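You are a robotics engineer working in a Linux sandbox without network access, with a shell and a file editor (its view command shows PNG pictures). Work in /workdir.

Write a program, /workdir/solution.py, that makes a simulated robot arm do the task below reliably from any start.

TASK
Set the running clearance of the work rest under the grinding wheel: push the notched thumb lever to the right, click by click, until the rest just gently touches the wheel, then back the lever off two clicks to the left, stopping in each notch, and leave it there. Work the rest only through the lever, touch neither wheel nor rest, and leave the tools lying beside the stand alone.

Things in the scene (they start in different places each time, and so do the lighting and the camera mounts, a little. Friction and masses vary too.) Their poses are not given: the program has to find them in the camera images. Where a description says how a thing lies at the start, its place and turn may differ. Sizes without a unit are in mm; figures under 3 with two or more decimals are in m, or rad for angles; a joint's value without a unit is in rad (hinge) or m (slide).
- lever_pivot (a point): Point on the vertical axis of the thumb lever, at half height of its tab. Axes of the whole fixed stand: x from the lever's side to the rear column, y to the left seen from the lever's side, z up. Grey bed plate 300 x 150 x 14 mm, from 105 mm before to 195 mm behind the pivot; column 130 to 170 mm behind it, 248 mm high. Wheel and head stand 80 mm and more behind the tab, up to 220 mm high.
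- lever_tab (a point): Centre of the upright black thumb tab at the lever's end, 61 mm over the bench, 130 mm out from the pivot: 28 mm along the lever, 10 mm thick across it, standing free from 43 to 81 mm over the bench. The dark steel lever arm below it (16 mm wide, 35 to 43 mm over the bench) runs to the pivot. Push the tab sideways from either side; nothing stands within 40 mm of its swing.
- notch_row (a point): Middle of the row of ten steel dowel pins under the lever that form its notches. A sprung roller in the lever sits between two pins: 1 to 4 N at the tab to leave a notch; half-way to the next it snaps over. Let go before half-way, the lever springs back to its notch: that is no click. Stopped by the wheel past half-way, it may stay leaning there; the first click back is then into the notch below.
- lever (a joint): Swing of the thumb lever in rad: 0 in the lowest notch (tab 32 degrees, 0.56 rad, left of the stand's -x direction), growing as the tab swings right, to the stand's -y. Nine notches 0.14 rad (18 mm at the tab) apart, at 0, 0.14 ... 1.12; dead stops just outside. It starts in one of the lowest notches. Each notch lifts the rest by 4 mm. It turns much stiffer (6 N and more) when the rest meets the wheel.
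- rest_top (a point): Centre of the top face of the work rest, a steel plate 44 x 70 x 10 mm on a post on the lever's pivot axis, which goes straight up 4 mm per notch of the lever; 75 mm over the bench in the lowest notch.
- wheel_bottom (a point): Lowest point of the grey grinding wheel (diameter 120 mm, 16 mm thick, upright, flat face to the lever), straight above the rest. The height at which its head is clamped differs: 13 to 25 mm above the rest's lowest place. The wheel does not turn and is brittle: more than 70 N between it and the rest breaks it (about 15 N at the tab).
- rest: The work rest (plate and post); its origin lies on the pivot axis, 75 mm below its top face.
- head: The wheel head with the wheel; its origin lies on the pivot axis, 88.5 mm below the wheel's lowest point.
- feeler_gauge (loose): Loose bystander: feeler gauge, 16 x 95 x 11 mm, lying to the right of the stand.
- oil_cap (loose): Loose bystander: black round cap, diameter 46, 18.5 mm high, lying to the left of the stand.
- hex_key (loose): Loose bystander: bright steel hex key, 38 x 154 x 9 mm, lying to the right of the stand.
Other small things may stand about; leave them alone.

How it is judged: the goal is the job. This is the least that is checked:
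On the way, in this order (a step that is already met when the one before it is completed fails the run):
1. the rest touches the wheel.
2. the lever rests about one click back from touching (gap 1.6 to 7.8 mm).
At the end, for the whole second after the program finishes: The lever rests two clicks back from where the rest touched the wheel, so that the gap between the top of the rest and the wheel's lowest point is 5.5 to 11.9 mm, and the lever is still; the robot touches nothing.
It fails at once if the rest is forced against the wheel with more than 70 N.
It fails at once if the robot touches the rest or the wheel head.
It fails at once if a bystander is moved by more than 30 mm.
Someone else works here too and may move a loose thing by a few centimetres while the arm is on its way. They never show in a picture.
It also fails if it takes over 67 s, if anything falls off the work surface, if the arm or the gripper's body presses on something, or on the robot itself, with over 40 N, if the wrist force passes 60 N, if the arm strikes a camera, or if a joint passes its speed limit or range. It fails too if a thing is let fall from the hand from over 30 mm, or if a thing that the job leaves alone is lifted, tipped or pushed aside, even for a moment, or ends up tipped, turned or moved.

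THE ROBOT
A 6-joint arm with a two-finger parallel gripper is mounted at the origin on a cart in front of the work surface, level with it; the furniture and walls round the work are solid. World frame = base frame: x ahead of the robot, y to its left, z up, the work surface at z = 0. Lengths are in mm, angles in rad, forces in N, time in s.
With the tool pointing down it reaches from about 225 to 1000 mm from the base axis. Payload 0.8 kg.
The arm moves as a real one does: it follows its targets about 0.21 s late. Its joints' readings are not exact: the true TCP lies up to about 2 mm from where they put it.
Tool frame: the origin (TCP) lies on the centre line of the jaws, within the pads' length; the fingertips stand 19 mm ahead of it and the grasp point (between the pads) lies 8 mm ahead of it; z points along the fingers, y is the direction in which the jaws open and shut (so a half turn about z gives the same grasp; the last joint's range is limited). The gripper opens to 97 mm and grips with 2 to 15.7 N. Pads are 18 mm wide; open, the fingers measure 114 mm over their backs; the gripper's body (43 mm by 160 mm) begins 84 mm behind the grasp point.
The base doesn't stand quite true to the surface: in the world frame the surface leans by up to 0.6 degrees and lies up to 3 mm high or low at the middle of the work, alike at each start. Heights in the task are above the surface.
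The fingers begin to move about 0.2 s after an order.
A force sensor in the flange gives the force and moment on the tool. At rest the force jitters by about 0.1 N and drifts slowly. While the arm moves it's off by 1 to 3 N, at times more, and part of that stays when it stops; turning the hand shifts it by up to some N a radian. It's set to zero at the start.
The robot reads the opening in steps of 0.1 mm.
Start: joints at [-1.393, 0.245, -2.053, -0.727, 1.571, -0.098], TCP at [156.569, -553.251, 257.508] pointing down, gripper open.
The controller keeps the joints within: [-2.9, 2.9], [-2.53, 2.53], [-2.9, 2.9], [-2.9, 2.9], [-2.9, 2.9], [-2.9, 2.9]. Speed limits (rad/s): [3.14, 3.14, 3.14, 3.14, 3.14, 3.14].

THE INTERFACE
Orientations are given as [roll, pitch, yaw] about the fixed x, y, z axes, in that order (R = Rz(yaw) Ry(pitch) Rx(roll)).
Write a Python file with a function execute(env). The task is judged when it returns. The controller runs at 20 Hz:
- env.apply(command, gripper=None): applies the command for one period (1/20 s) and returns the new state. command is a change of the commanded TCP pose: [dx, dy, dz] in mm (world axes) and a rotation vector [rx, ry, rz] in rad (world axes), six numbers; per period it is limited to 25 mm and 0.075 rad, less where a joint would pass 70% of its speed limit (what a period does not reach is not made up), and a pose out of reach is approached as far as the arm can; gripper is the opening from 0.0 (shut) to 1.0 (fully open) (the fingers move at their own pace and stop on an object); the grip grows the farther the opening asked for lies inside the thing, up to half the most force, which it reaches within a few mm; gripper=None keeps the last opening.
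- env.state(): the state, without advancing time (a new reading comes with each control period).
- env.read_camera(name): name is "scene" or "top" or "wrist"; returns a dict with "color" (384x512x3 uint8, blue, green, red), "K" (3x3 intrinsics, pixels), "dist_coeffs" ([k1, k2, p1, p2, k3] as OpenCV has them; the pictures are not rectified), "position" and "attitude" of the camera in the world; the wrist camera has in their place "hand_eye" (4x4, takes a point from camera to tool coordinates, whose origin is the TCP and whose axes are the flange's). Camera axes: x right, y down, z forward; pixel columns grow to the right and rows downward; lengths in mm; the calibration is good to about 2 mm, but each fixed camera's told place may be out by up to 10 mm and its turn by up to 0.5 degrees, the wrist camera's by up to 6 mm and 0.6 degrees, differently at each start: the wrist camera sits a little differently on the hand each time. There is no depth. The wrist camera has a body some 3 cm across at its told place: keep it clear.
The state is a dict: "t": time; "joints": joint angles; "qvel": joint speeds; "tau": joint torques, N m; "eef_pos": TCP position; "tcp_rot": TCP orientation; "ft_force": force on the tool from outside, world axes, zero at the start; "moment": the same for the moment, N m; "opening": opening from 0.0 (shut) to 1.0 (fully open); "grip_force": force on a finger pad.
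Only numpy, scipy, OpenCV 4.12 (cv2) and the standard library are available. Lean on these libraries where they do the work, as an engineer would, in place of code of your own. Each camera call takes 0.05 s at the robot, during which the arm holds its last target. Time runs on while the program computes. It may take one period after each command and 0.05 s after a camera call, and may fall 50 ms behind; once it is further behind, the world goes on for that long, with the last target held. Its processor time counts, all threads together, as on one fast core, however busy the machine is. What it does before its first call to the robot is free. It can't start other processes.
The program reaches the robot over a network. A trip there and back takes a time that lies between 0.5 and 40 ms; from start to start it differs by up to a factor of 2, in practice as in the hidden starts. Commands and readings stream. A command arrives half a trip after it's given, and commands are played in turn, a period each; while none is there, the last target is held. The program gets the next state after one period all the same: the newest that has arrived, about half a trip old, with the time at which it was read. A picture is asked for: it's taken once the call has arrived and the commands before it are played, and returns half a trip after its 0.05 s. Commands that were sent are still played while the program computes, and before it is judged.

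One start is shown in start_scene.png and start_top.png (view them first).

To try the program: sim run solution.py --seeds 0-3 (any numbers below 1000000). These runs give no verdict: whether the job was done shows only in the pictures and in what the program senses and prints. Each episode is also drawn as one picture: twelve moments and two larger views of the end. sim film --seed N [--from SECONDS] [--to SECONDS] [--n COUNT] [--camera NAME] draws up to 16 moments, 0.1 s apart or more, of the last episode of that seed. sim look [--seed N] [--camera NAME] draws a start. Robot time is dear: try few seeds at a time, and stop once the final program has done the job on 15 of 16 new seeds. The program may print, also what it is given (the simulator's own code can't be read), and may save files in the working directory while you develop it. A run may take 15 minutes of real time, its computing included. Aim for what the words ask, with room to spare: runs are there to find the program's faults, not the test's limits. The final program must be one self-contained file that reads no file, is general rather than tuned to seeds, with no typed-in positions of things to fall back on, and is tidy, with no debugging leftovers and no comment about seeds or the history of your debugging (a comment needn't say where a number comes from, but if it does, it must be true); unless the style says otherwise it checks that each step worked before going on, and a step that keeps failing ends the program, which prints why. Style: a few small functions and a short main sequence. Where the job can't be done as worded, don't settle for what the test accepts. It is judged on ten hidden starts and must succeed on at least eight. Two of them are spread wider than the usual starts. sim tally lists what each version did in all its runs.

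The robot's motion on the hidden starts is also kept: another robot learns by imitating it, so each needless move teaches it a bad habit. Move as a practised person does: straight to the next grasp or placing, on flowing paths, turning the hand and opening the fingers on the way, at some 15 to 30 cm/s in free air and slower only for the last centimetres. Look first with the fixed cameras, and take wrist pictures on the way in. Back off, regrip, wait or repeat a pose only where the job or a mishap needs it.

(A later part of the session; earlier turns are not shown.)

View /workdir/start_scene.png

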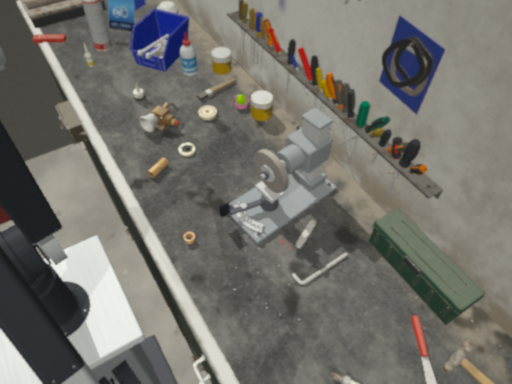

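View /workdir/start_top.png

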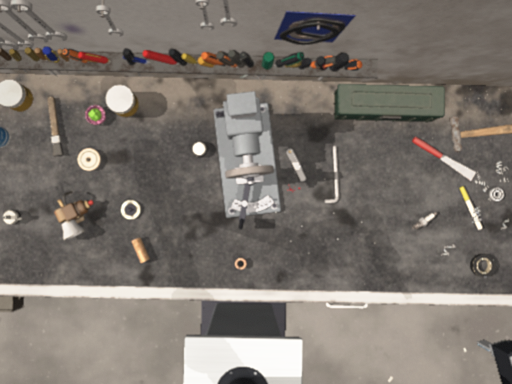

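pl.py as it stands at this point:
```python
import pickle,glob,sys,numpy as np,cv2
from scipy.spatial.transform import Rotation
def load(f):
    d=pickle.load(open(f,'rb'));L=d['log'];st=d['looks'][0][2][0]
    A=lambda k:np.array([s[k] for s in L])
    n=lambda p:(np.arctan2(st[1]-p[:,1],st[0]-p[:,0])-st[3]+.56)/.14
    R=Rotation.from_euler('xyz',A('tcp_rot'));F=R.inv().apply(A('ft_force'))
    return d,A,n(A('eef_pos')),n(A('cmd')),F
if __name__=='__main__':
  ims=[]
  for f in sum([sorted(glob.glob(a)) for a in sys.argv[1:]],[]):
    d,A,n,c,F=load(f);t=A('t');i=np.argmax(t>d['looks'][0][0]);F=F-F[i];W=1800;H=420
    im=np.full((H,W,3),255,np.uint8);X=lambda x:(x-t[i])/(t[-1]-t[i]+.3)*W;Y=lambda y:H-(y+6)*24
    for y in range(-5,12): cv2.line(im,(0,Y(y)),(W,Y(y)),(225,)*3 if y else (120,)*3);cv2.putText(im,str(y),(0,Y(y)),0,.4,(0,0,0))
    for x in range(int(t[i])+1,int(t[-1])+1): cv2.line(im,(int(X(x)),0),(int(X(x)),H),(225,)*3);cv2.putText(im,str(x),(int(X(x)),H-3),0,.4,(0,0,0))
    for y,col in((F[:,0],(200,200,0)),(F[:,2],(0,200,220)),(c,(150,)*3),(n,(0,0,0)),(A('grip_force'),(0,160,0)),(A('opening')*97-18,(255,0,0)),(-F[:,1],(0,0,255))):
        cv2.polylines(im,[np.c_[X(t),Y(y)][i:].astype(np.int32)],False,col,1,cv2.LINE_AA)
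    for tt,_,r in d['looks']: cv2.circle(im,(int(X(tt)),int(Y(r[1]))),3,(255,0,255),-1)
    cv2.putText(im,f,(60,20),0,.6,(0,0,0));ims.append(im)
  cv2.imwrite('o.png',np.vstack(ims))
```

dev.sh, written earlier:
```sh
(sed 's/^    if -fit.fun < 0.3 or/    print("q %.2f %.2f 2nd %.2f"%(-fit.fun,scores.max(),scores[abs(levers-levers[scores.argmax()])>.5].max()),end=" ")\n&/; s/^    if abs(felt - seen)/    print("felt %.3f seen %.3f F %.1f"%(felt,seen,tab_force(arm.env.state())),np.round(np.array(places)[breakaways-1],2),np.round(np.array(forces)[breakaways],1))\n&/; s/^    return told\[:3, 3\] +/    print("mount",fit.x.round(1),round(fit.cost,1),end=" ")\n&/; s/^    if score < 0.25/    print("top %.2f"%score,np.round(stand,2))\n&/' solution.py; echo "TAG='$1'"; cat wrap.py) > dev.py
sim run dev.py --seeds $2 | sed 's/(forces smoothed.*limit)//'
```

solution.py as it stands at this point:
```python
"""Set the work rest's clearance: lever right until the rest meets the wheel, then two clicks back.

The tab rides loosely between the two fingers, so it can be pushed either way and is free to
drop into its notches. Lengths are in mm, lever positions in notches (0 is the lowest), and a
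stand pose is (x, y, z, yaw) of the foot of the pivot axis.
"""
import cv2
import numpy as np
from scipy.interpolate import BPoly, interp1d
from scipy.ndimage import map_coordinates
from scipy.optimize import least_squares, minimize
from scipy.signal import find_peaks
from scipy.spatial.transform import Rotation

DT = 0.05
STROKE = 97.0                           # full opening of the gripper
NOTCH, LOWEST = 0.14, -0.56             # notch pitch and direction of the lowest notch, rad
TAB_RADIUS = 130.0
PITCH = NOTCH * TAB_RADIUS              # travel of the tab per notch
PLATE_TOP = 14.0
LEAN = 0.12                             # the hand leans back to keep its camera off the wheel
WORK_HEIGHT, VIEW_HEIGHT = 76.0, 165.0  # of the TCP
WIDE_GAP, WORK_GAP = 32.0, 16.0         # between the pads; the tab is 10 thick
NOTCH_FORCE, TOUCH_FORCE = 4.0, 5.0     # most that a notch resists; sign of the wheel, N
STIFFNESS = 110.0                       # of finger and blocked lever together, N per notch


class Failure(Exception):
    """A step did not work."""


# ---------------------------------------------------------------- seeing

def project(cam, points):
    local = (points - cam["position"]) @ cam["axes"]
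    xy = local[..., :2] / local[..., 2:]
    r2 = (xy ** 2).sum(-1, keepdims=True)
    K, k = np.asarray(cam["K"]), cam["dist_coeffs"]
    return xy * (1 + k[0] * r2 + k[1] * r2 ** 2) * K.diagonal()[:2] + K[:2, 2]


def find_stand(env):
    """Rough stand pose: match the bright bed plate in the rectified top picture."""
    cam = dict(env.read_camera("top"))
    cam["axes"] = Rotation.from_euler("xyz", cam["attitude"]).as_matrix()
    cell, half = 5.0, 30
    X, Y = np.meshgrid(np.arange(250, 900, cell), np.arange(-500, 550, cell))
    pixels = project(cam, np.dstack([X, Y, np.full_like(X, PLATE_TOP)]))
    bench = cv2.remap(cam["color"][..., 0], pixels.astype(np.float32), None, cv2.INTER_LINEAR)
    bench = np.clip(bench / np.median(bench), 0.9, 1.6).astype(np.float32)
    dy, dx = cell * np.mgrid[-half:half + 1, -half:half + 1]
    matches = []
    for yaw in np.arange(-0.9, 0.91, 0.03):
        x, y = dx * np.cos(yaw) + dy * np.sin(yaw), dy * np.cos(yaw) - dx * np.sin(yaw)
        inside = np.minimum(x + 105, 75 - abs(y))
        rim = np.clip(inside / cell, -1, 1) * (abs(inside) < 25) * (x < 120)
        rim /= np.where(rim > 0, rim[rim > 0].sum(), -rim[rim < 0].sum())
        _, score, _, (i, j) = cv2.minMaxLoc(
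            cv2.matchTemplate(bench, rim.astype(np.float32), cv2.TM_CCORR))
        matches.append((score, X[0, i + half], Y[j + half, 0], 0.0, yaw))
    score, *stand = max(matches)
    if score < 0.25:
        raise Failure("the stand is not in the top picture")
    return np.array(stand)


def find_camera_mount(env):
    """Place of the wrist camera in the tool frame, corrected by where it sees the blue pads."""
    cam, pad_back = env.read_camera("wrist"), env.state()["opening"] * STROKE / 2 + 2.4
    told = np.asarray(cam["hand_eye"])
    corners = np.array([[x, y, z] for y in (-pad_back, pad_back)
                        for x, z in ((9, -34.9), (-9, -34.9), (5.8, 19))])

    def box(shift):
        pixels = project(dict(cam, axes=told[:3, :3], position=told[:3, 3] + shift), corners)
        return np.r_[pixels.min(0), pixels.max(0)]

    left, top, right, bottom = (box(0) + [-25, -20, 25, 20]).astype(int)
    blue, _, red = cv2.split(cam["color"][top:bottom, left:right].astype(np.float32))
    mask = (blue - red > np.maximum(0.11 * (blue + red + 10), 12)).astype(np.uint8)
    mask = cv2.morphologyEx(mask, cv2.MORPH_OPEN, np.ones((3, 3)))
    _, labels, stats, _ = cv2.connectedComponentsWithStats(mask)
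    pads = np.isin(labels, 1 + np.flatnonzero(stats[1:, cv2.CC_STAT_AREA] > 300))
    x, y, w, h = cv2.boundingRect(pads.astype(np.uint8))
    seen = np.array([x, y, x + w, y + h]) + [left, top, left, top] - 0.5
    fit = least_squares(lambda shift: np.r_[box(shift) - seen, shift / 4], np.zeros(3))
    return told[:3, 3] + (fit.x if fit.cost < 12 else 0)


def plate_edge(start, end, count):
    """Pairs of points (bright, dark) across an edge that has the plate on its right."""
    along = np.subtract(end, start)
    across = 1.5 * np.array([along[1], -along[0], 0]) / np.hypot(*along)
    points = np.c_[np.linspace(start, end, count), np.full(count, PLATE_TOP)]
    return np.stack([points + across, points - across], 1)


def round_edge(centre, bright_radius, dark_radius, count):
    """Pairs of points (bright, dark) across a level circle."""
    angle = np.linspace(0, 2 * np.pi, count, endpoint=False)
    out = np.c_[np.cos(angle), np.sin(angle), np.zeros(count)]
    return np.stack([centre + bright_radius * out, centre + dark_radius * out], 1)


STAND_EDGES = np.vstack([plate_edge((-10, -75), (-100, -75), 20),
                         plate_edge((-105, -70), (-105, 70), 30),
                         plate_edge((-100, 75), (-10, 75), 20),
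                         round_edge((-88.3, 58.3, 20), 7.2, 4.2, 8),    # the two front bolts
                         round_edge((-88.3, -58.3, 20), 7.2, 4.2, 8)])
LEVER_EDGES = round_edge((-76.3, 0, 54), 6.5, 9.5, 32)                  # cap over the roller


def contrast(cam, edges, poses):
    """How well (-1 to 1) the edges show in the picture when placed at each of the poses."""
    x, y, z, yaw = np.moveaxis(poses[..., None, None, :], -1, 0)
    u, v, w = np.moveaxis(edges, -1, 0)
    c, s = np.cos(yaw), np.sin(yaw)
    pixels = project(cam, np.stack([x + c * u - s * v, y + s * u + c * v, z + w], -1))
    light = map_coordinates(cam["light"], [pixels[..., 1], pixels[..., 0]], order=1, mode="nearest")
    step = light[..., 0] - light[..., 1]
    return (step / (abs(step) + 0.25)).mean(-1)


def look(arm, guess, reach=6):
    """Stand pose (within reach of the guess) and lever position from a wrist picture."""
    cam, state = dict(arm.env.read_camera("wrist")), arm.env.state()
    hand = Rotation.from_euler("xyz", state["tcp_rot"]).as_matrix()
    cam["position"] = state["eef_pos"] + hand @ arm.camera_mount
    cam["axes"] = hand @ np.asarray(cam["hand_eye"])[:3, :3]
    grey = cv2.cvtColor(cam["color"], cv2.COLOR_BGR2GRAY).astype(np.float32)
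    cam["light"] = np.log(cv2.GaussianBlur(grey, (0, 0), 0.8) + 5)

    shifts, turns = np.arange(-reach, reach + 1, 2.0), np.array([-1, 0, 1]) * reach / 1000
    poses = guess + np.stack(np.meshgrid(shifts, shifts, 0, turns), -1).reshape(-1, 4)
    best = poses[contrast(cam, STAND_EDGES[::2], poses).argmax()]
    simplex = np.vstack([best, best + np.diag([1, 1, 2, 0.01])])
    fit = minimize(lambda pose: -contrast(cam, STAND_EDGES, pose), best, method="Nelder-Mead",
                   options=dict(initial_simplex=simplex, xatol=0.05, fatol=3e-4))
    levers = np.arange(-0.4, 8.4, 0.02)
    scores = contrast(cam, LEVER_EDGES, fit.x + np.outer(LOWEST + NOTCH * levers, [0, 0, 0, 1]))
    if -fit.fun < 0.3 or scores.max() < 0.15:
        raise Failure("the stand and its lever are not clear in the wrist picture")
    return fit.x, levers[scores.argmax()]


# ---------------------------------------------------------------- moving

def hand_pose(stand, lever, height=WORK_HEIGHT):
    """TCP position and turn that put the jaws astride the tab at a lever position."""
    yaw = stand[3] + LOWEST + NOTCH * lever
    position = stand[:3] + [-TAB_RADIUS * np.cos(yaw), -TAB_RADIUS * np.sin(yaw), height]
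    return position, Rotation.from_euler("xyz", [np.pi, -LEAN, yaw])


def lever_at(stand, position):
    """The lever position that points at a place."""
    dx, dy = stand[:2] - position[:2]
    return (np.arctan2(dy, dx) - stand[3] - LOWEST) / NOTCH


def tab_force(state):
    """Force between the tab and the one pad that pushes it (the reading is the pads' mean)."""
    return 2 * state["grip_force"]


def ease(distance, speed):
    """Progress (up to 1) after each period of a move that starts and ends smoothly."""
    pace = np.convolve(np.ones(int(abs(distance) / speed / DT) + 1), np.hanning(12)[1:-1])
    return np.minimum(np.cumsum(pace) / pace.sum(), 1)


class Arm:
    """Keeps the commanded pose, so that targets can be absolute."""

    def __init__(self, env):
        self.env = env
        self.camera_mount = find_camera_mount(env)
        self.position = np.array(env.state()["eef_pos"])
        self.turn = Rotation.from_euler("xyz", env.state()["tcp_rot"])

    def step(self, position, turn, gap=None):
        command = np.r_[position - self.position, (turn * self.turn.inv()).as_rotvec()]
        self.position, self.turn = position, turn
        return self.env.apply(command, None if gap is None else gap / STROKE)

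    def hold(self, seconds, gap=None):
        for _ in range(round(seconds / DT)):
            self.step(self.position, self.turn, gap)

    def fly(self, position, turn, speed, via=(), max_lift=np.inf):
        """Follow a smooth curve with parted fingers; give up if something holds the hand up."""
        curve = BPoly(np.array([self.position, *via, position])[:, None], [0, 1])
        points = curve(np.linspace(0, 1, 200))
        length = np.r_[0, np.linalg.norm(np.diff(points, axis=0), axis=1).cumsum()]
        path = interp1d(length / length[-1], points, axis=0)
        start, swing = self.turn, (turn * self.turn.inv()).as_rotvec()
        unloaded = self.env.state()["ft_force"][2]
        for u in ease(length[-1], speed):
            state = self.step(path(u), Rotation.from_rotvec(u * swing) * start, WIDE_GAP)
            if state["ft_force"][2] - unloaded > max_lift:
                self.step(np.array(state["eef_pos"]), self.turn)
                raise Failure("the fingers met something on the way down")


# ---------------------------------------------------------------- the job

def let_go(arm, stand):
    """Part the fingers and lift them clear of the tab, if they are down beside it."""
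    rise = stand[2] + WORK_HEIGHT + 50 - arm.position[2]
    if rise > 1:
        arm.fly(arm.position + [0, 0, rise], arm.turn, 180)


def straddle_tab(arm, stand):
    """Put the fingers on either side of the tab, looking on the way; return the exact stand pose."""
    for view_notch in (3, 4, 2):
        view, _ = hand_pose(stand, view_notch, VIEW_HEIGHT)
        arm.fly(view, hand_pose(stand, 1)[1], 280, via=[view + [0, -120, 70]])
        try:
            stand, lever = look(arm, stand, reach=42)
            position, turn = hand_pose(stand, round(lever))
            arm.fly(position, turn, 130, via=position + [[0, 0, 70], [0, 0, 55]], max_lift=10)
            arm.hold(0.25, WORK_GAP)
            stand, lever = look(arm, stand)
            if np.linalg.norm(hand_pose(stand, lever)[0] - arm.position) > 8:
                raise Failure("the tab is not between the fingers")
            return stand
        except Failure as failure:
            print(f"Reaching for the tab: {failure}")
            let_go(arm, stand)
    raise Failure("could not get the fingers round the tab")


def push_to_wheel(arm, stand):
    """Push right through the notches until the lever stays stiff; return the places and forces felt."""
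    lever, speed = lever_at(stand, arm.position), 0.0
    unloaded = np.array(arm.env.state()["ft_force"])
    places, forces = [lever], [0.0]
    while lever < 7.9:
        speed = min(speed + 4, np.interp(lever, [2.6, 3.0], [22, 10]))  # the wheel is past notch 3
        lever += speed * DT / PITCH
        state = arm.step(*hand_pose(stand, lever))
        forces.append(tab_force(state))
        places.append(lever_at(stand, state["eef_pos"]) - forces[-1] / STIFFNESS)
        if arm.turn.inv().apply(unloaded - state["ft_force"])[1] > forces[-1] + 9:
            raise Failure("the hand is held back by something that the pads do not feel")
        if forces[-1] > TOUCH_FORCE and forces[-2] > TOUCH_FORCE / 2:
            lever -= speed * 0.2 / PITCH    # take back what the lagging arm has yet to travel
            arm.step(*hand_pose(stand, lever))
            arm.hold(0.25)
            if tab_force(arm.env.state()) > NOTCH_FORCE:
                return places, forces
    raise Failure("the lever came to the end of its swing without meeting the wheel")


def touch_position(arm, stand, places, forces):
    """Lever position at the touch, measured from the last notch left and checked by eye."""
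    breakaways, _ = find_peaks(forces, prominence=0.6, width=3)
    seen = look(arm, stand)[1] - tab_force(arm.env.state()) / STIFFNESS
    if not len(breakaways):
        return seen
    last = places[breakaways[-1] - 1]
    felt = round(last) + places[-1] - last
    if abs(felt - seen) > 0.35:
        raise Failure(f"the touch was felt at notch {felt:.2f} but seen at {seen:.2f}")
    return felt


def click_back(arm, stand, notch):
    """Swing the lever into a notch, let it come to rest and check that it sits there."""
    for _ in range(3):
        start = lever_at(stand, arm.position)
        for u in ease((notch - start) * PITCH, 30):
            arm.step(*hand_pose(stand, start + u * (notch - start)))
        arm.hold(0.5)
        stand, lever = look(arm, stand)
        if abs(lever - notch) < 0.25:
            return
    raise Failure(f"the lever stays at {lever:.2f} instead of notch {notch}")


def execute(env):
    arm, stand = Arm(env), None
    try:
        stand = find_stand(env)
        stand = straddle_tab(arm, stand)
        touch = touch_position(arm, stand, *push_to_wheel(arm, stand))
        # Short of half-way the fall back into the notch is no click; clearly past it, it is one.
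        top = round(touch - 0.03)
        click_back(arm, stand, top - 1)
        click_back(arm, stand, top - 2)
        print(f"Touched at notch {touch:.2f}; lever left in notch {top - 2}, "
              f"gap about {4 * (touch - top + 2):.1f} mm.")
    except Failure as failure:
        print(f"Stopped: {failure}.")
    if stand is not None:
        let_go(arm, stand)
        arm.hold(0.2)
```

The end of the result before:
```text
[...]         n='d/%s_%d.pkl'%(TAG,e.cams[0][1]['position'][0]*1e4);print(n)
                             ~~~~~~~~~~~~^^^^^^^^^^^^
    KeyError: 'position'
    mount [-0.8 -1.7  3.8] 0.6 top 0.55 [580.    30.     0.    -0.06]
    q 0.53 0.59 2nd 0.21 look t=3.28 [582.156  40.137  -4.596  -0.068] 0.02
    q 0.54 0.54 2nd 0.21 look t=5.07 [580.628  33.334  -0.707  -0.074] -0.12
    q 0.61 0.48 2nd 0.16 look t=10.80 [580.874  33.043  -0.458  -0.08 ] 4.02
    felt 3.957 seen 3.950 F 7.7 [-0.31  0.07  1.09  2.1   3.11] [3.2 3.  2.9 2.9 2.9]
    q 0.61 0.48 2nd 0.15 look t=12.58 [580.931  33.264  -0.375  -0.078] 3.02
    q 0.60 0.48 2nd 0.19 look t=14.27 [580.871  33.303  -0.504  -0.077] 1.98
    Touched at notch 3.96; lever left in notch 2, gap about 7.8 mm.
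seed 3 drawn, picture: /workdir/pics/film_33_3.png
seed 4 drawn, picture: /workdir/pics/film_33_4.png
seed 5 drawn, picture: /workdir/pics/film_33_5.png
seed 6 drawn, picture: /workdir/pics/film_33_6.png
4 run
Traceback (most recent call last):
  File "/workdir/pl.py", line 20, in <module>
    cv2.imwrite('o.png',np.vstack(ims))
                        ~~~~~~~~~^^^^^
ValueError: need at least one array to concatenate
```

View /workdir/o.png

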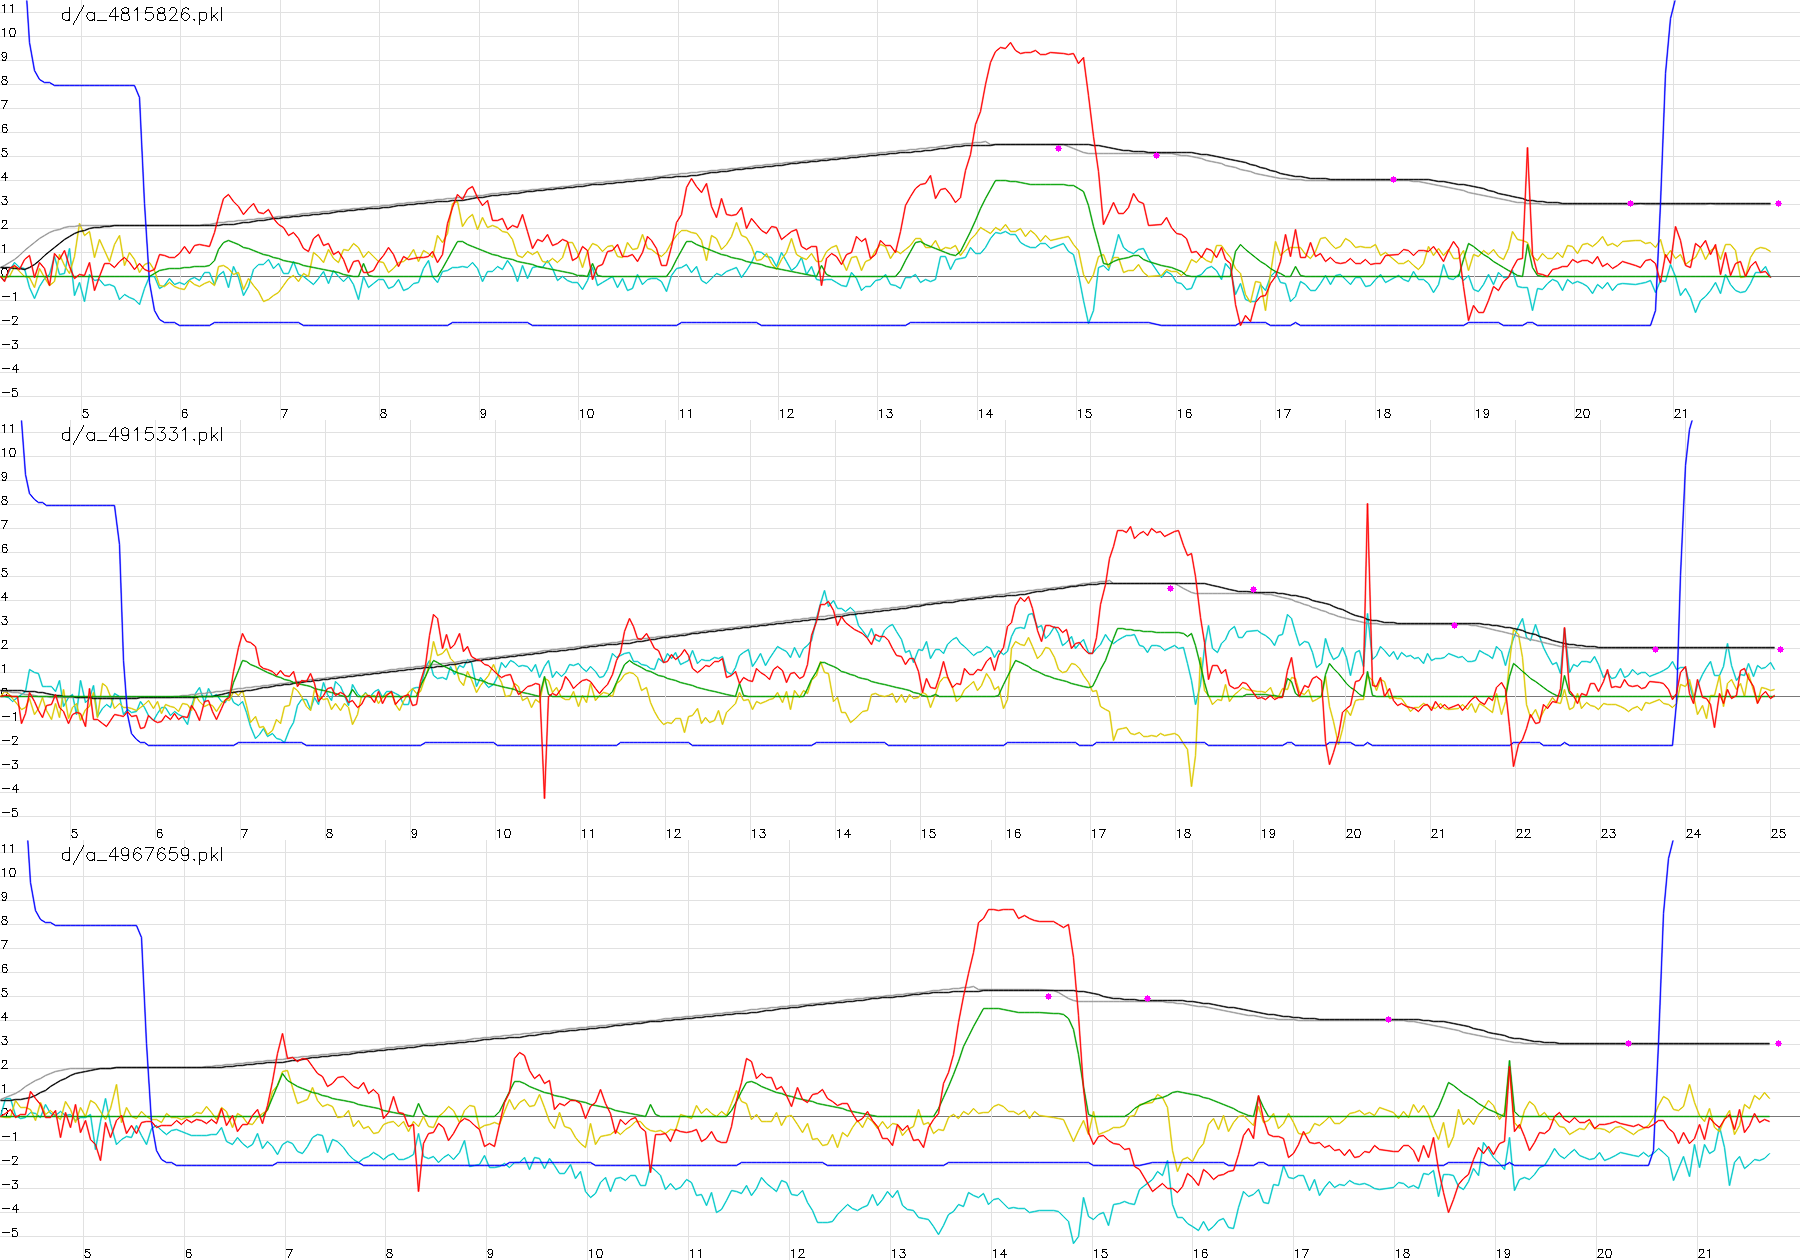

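```bash
cd /workdir; python3 - <<'E'
s=open('solution.py').read()
s=s.replace('''    cam, state = dict(arm.env.read_camera("wrist")), arm.env.state()
    hand = Rotation.from_euler("xyz", state["tcp_rot"]).as_matrix()
    cam["position"] = state["eef_pos"] + hand @ arm.camera_mount
    cam["axes"] = hand @ np.asarray(cam["hand_eye"])[:3, :3]
    grey = cv2.cvtColor(cam["color"], cv2.COLOR_BGR2GRAY).astype(np.float32)
    cam["light"] = np.log(cv2.GaussianBlur(grey, (0, 0), 0.8) + 5)

''','''    cam = wrist_picture(arm)
''')
s=s.replace('''def look(arm''','''def wrist_picture(arm):
    """A wrist picture with the camera's pose when it was taken, one period before it returns."""
    before, cam, after = arm.env.state(), dict(arm.env.read_camera("wrist")), arm.env.state()
    share = DT / max(after["t"] - before["t"], DT)
    weights = [share, 1 - share]
    hand = Rotation.from_euler("xyz", [before["tcp_rot"], after["tcp_rot"]]).mean(weights)
    tcp = np.dot(weights, [before["eef_pos"], after["eef_pos"]])
    cam["position"] = tcp + hand.apply(arm.camera_mount)
    cam["axes"] = hand.as_matrix() @ np.asarray(cam["hand_eye"])[:3, :3]
    grey = cv2.cvtColor(cam["color"], cv2.COLOR_BGR2GRAY).astype(np.float32)
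    cam["light"] = np.log(cv2.GaussianBlur(grey, (0, 0), 0.8) + 5)
    return cam


def look(arm''')
open('solution.py','w').write(s)
E
sed -i 's/e.cams\[0\]/e.cams[1]/' wrap.py; bash dev.sh b 7-10;python3 pl.py 'd/b_*'
```

View /workdir/o.png

```text
seed 7: ran (17.71 s, 0.1 s of it while the program computed)
  peaks : {'wrist_N': 10.23, 'joint_speed': 0.25}
  printed:
    mount [-0.6  1.8  0.2] 1.0 top 0.61 [580.   205.     0.    -0.15]
    q 0.59 0.51 2nd 0.18 look t=3.88 [577.824 204.586  -0.329  -0.166] 2.04
    q 0.63 0.50 2nd 0.16 look t=5.42 [577.952 204.317   0.243  -0.164] 1.94
    q 0.63 0.50 2nd 0.14 look t=12.20 [578.05  203.627  -0.089  -0.17 ] 5.62
    felt 5.570 seen 5.554 F 7.3 [2.09 3.12 4.13 5.14] [2.9 2.8 3.  3. ]
    q 0.63 0.46 2nd 0.15 look t=13.73 [577.883 203.691   0.024  -0.17 ] 5.0
    q 0.62 0.49 2nd 0.17 look t=15.43 [578.001 203.907  -0.003  -0.167] 3.98
    Touched at notch 5.57; lever left in notch 4, gap about 6.3 mm.
    d/b_4918292.pkl
seed 8: ran (21.08 s, 0.17 s of it while the program computed)
  peaks : {'wrist_N': 7.94, 'joint_speed': 0.24}
  printed:
    mount [0.7 2.4 0.4] 0.3 top 0.57 [545.    95.     0.     0.18]
    q 0.59 0.58 2nd 0.22 look t=3.30 [546.313  98.082  -0.43    0.161] 0.64
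    q 0.63 0.53 2nd 0.19 look t=4.93 [545.85   97.973   0.959   0.157] 0.54
    Reaching for the tab: the tab is not between the fingers
    q 0.59 0.55 2nd 0.27 look t=6.94 [546.128  98.466  -0.388   0.161] 1.04
    q 0.64 0.50 2nd 0.18 look t=8.68 [545.595  98.011   0.83    0.16 ] 0.92
    q 0.64 0.52 2nd 0.15 look t=15.30 [546.746  97.887   0.292   0.16 ] 5.02
    felt 4.997 seen 4.950 F 7.7 [1.1  2.11 3.13 4.14] [2.8 2.8 2.8 3. ]
    q 0.62 0.51 2nd 0.17 look t=17.12 [546.587  97.869   0.329   0.16 ] 3.94
    q 0.63 0.49 2nd 0.17 look t=18.81 [546.123  97.945   0.573   0.162] 2.94
    Touched at notch 5.00; lever left in notch 3, gap about 8.0 mm.
    d/b_4691803.pkl
seed 9: ran (17.77 s, 0.07 s of it while the program computed)
  peaks : {'wrist_N': 7.68, 'joint_speed': 0.22}
  printed:
    mount [-0.8 -2.3  1. ] 0.9 top 0.54 [555.    30.     0.     0.18]
    q 0.50 0.48 2nd 0.27 look t=3.11 [546.719  24.166  -1.369   0.16 ] 1.0
    q 0.55 0.42 2nd 0.21 look t=4.69 [546.214  23.973   1.14    0.156] 0.98
    q 0.56 0.49 2nd 0.25 look t=11.82 [546.489  24.551   0.097   0.159] 5.4
    felt 5.319 seen 5.335 F 7.2 [1.13 2.14 3.15 4.15 5.15] [2.9 2.8 2.9 2.9 3. ]
    q 0.56 0.45 2nd 0.25 look t=13.81 [546.506  24.328   0.498   0.157] 4.0
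    q 0.55 0.42 2nd 0.26 look t=15.49 [546.348  24.258   0.55    0.159] 2.98
    Touched at notch 5.32; lever left in notch 3, gap about 9.3 mm.
    d/b_4705633.pkl
seed 10: ran (19.14 s, 0.09 s of it while the program computed)
  peaks : {'wrist_N': 7.5, 'joint_speed': 0.24}
  printed:
    mount [ 2.9  4.  -4.1] 1.5 top 0.51 [535.    30.     0.    -0.21]
    q 0.51 0.50 2nd 0.17 look t=3.24 [537.961  24.075  -0.04   -0.21 ] -0.02
    q 0.52 0.58 2nd 0.20 look t=4.92 [537.155  23.31    1.298  -0.217] -0.08
    q 0.54 0.56 2nd 0.16 look t=13.13 [536.927  23.509   0.783  -0.214] 5.54
    felt 5.432 seen 5.474 F 7.3 [0.15 1.15 2.16 3.16 4.17 5.18] [2.9 3.  2.9 3.  2.9 3. ]
    q 0.58 0.54 2nd 0.19 look t=15.21 [536.887  23.526   1.037  -0.213] 3.98
    q 0.57 0.55 2nd 0.21 look t=16.88 [537.077  23.463   0.997  -0.213] 2.96
    Touched at notch 5.43; lever left in notch 3, gap about 9.7 mm.
    d/b_4833877.pkl
seed 7 drawn, picture: /workdir/pics/film_37_7.png
seed 8 drawn, picture: /workdir/pics/film_37_8.png
seed 9 drawn, picture: /workdir/pics/film_37_9.png
seed 10 drawn, picture: /workdir/pics/film_37_10.png
4 run
```

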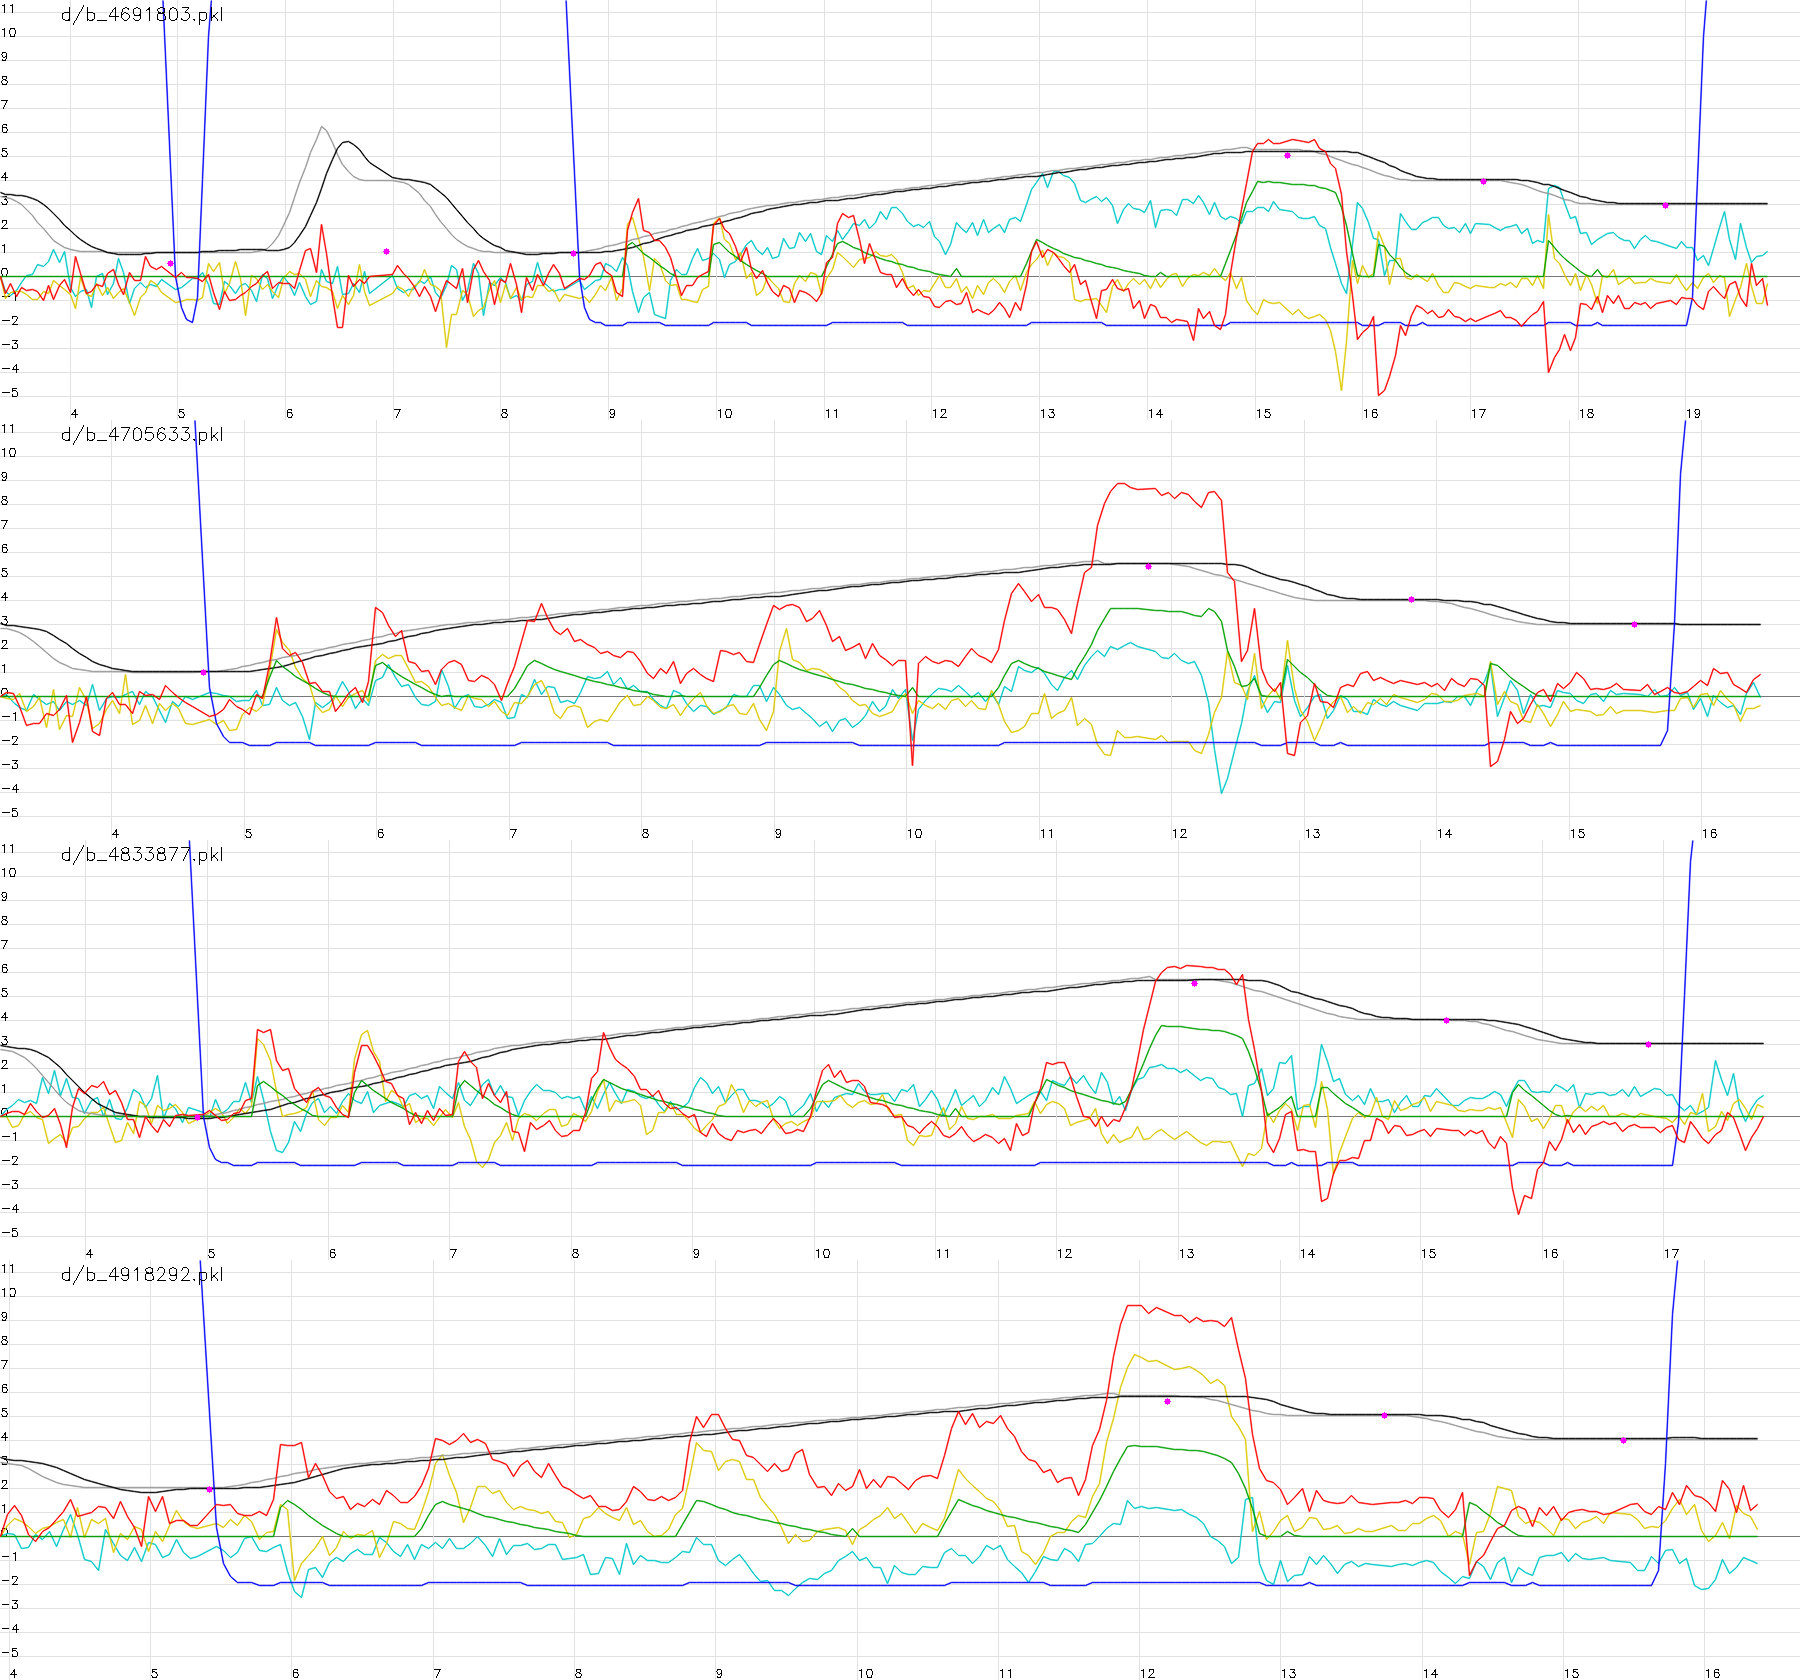

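```bash
cd /workdir; python3 - <<'E'
import pickle,cv2,numpy as np
d=pickle.load(open('d/b_4691803.pkl','rb'));w=[cv2.resize(c['color'][:300,100:420],None,fx=2,fy=2) for n,c,s in d['cams'][2:6]]
cv2.imwrite('o.png',np.vstack([np.hstack(w[:2]),np.hstack(w[2:])]))
d=pickle.load(open('d/b_4833877.pkl','rb'));L=d['log'][:100]
p=np.array([s['eef_pos'] for s in L]);t=np.array([s['t'] for s in L]);np.set_printoptions(suppress=True,linewidth=150)
print(np.c_[t[2:],p[2:],np.linalg.norm(p[2:]-p[:-2],axis=1)/(t[2:]-t[:-2])][::3].round(1))
E
```

View /workdir/o.png

```text
[[   0.3  156.5 -552.8  256.7    0. ]
 [   0.4  156.7 -552.8  257.7    9.6]
 [   0.6  163.  -541.2  258.2  115.5]
 [   0.7  177.  -513.5  256.5  219.4]
 [   0.9  194.5 -479.5  255.   260.2]
 [   1.   212.7 -443.1  253.1  272.8]
 [   1.2  231.  -406.1  250.9  275.8]
 [   1.3  249.  -368.9  248.3  276.4]
 [   1.5  267.  -331.5  245.4  277.5]
 [   1.6  284.9 -293.8  242.2  279.2]
 [   1.8  302.1 -256.2  238.6  276.4]
 [   1.9  318.9 -218.6  234.5  276.2]
 [   2.1  335.3 -180.8  230.6  275.3]
 [   2.2  351.4 -143.   228.1  274.4]
 [   2.4  366.6 -105.   222.3  276.1]
 [   2.5  380.7  -66.7  215.1  276.5]
 [   2.7  391.1  -27.8  204.8  277.4]
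 [   2.8  399.7   10.5  192.9  271.1]
 [   3.   406.6   43.7  181.   230.3]
 [   3.3  411.2   71.5  168.    84.2]
 [   3.4  412.4   73.4  166.6   14.3]
 [   3.6  414.2   75.6  165.4   25. ]
 [   3.7  419.7   82.3  161.8   71.1]
 [   3.9  428.5   93.1  154.4  110.1]
 [   4.   436.9  103.6  142.5  120.7]
 [   4.2  442.2  110.4  126.4  122.7]
 [   4.3  444.5  113.4  108.1  124.8]
 [   4.5  445.7  114.5   91.4  107.6]
 [   4.6  446.2  114.6   81.4   57.4]
 [   4.8  446.7  114.6   78.5   13.7]
 [   5.   447.   114.6   78.     1.9]
 [   5.2  445.3  114.3   77.4   14.4]
 [   5.3  442.6  113.9   76.7   19.5]]
```

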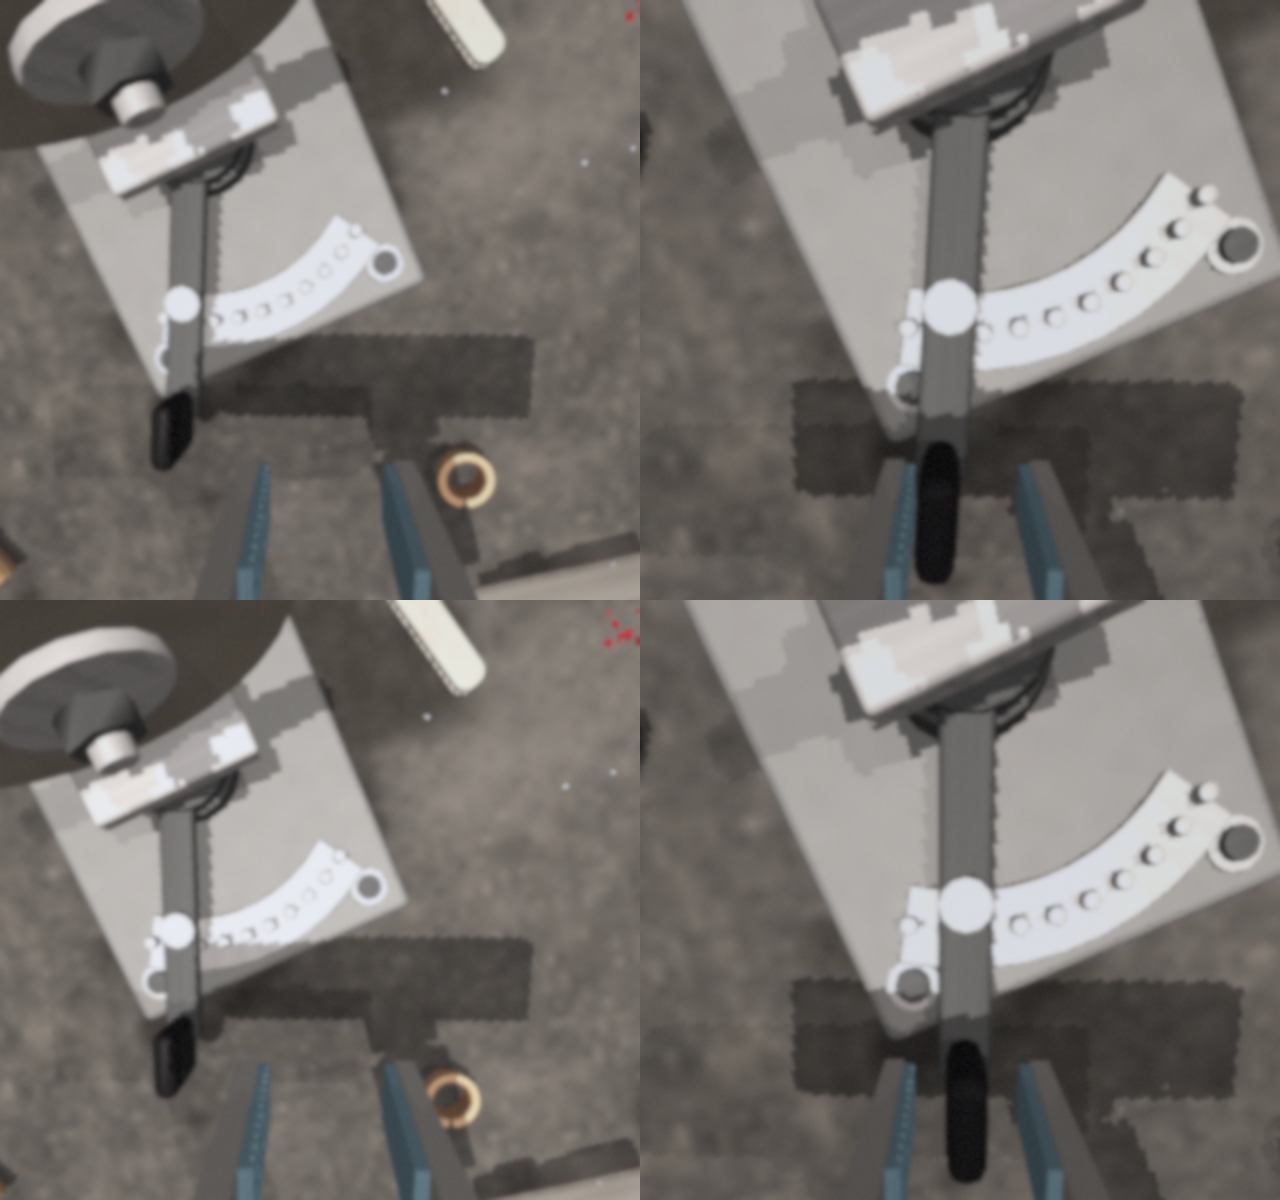

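```bash
cd /workdir; python3 - <<'E'
s=open('solution.py').read()
s=s.replace("hand_pose(stand, round(lever))","hand_pose(stand, lever)")
s=s.replace('''        arm.fly(view, hand_pose(stand, 1)[1], 280, via=[view + [0, -120, 70]])
''','''        back = 0.2 * (arm.position - view)
        arm.fly(view, hand_pose(stand, 1)[1], 280,
                via=[view + back + [0, 0, 0.4 * np.linalg.norm(back)]])
''')
s=s.replace("scores.max() < 0.15","scores.max() < 0.22")
open('solution.py','w').write(s)
E
bash dev.sh c 8,11,12,13,14,15
```

```text
seed 8: ran (17.71 s, 0.11 s of it while the program computed)
  peaks : {'wrist_N': 8.03, 'joint_speed': 0.25}
  printed:
    mount [0.7 2.4 0.4] 0.3 top 0.57 [545.    95.     0.     0.18]
    q 0.59 0.59 2nd 0.21 look t=3.32 [546.518  98.219  -0.229   0.163] 0.64
    q 0.63 0.51 2nd 0.18 look t=5.00 [545.714  97.926   0.924   0.157] 0.52
    q 0.64 0.52 2nd 0.15 look t=11.93 [546.784  97.821   0.251   0.16 ] 5.02
    felt 4.997 seen 4.949 F 7.8 [1.12 2.13 3.15 4.15] [2.9 2.9 2.8 3. ]
    q 0.62 0.51 2nd 0.17 look t=13.76 [546.396  97.896   0.347   0.161] 3.96
    q 0.63 0.49 2nd 0.18 look t=15.43 [546.09   97.88    0.518   0.162] 2.94
    Touched at notch 5.00; lever left in notch 3, gap about 8.0 mm.
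    d/c_4691803.pkl
seed 11: ran (16.16 s, 0.1 s of it while the program computed)
  peaks : {'wrist_N': 8.35, 'joint_speed': 0.24}
  printed:
    mount [ 3.4 -1.3 -2.3] 0.9 top 0.51 [545.  -25.    0.   -0.3]
    q 0.56 0.53 2nd 0.23 look t=3.13 [556.479 -27.662   0.377  -0.291] 1.54
    q 0.60 0.56 2nd 0.27 look t=4.72 [556.172 -27.513   1.403  -0.29 ] 1.5
    q 0.61 0.56 2nd 0.32 look t=10.50 [556.368 -28.599   0.497  -0.291] 4.84
    felt 4.808 seen 4.768 F 7.9 [2.08 3.11 4.12] [2.9 3.  2.9]
    q 0.61 0.56 2nd 0.33 look t=12.18 [556.442 -28.255   0.664  -0.29 ] 3.98
    q 0.61 0.56 2nd 0.27 look t=13.88 [556.169 -28.051   1.014  -0.291] 2.96
    Touched at notch 4.81; lever left in notch 3, gap about 7.2 mm.
    d/c_4689531.pkl
seed 12: ran (19.6 s, 0.09 s of it while the program computed)
  peaks : {'wrist_N': 8.25, 'joint_speed': 0.31}
  printed:
    mount [-2.9  0.5  3.1] 0.6 top 0.61 [500.   195.     0.    -0.18]
    q 0.59 0.52 2nd 0.22 look t=3.77 [500.879 186.406  -0.555  -0.199] 0.98
    q 0.62 0.54 2nd 0.21 look t=5.36 [500.045 185.702   0.366  -0.208] 0.98
    q 0.64 0.56 2nd 0.16 look t=13.79 [500.383 185.498   0.594  -0.203] 6.0
    felt 5.948 seen 5.931 F 7.6 [1.17 2.18 3.18 4.2  5.21] [3.  2.9 3.1 2.9 3. ]
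    q 0.64 0.56 2nd 0.16 look t=15.62 [500.249 185.633   0.324  -0.204] 5.0
    q 0.63 0.54 2nd 0.17 look t=17.32 [500.243 185.71    0.334  -0.204] 4.0
    Touched at notch 5.95; lever left in notch 4, gap about 7.8 mm.
    d/c_4729447.pkl
seed 13: ran (15.08 s, 0.11 s of it while the program computed)
  peaks : {'wrist_N': 9.86, 'joint_speed': 0.28}
  printed:
    mount [-0.7 -2.8  1.6] 0.4 top 0.59 [545.   170.     0.    -0.15]
    q 0.57 0.43 2nd 0.20 look t=3.73 [538.504 158.361   1.459  -0.151] 0.96
    q 0.61 0.53 2nd 0.21 look t=5.26 [537.739 158.962   2.435  -0.156] 0.92
    q 0.64 0.47 2nd 0.17 look t=9.49 [538.01  158.786   1.91   -0.153] 3.74
    felt 3.706 seen 3.669 F 7.8 [1.12 2.12 3.14] [2.9 3.1 2.9]
    q 0.62 0.49 2nd 0.20 look t=11.12 [538.065 158.777   1.879  -0.155] 2.96
    q 0.61 0.51 2nd 0.24 look t=12.81 [537.989 158.867   2.111  -0.154] 1.94
    Touched at notch 3.71; lever left in notch 2, gap about 6.8 mm.
    d/c_4939998.pkl
seed 14: ran (17.97 s, 0.07 s of it while the program computed)
  peaks : {'wrist_N': 8.38, 'joint_speed': 0.23}
  printed:
    mount [ 2.1 -1.1 -0.1] 0.2 top 0.57 [585.    80.     0.     0.21]
    q 0.51 0.55 2nd 0.15 look t=3.27 [588.838  68.783   0.959   0.208] 0.54
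    q 0.54 0.56 2nd 0.27 look t=4.84 [587.924  68.296   1.297   0.206] 0.48
    q 0.50 0.40 2nd 0.21 look t=12.11 [588.504  69.147   0.66    0.218] 5.26
    felt 5.173 seen 5.197 F 6.9 [1.15 2.16 3.17 4.16] [3.  2.9 2.9 3.1]
    q 0.57 0.55 2nd 0.21 look t=14.03 [587.969  68.42    1.151   0.209] 4.02
    q 0.57 0.63 2nd 0.29 look t=15.70 [587.932  68.456   0.982   0.209] 2.98
    Touched at notch 5.17; lever left in notch 3, gap about 8.7 mm.
    d/c_4693793.pkl
seed 15: ran (16.14 s, 0.09 s of it while the program computed)
  peaks : {'wrist_N': 12.37, 'joint_speed': 0.28}
  printed:
    mount [-1.5  5.5  2.8] 3.7 top 0.53 [550.   190.     0.    -0.27]
    q 0.50 0.47 2nd 0.20 look t=3.81 [550.417 185.493  -1.799  -0.281] 1.0
    q 0.56 0.52 2nd 0.21 look t=5.38 [548.897 182.124  -0.982  -0.286] 0.96
    q 0.58 0.53 2nd 0.17 look t=10.36 [549.041 182.131  -0.544  -0.283] 4.04
    felt 4.004 seen 3.966 F 8.2 [0.82 1.15 2.15 3.18] [1.3 3.  3.  2.9]
    q 0.57 0.52 2nd 0.17 look t=12.19 [549.107 182.141  -0.746  -0.284] 2.96
    q 0.57 0.52 2nd 0.23 look t=13.87 [549.164 182.34   -0.756  -0.283] 1.98
    Touched at notch 4.00; lever left in notch 2, gap about 8.0 mm.
    d/c_4759251.pkl
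seed 8 drawn, picture: /workdir/pics/film_43_8.png
seed 11 drawn, picture: /workdir/pics/film_43_11.png
seed 12 drawn, picture: /workdir/pics/film_43_12.png
seed 13 drawn, picture: /workdir/pics/film_43_13.png
seed 14 drawn, picture: /workdir/pics/film_43_14.png
seed 15 drawn, picture: /workdir/pics/film_43_15.png
6 run
```

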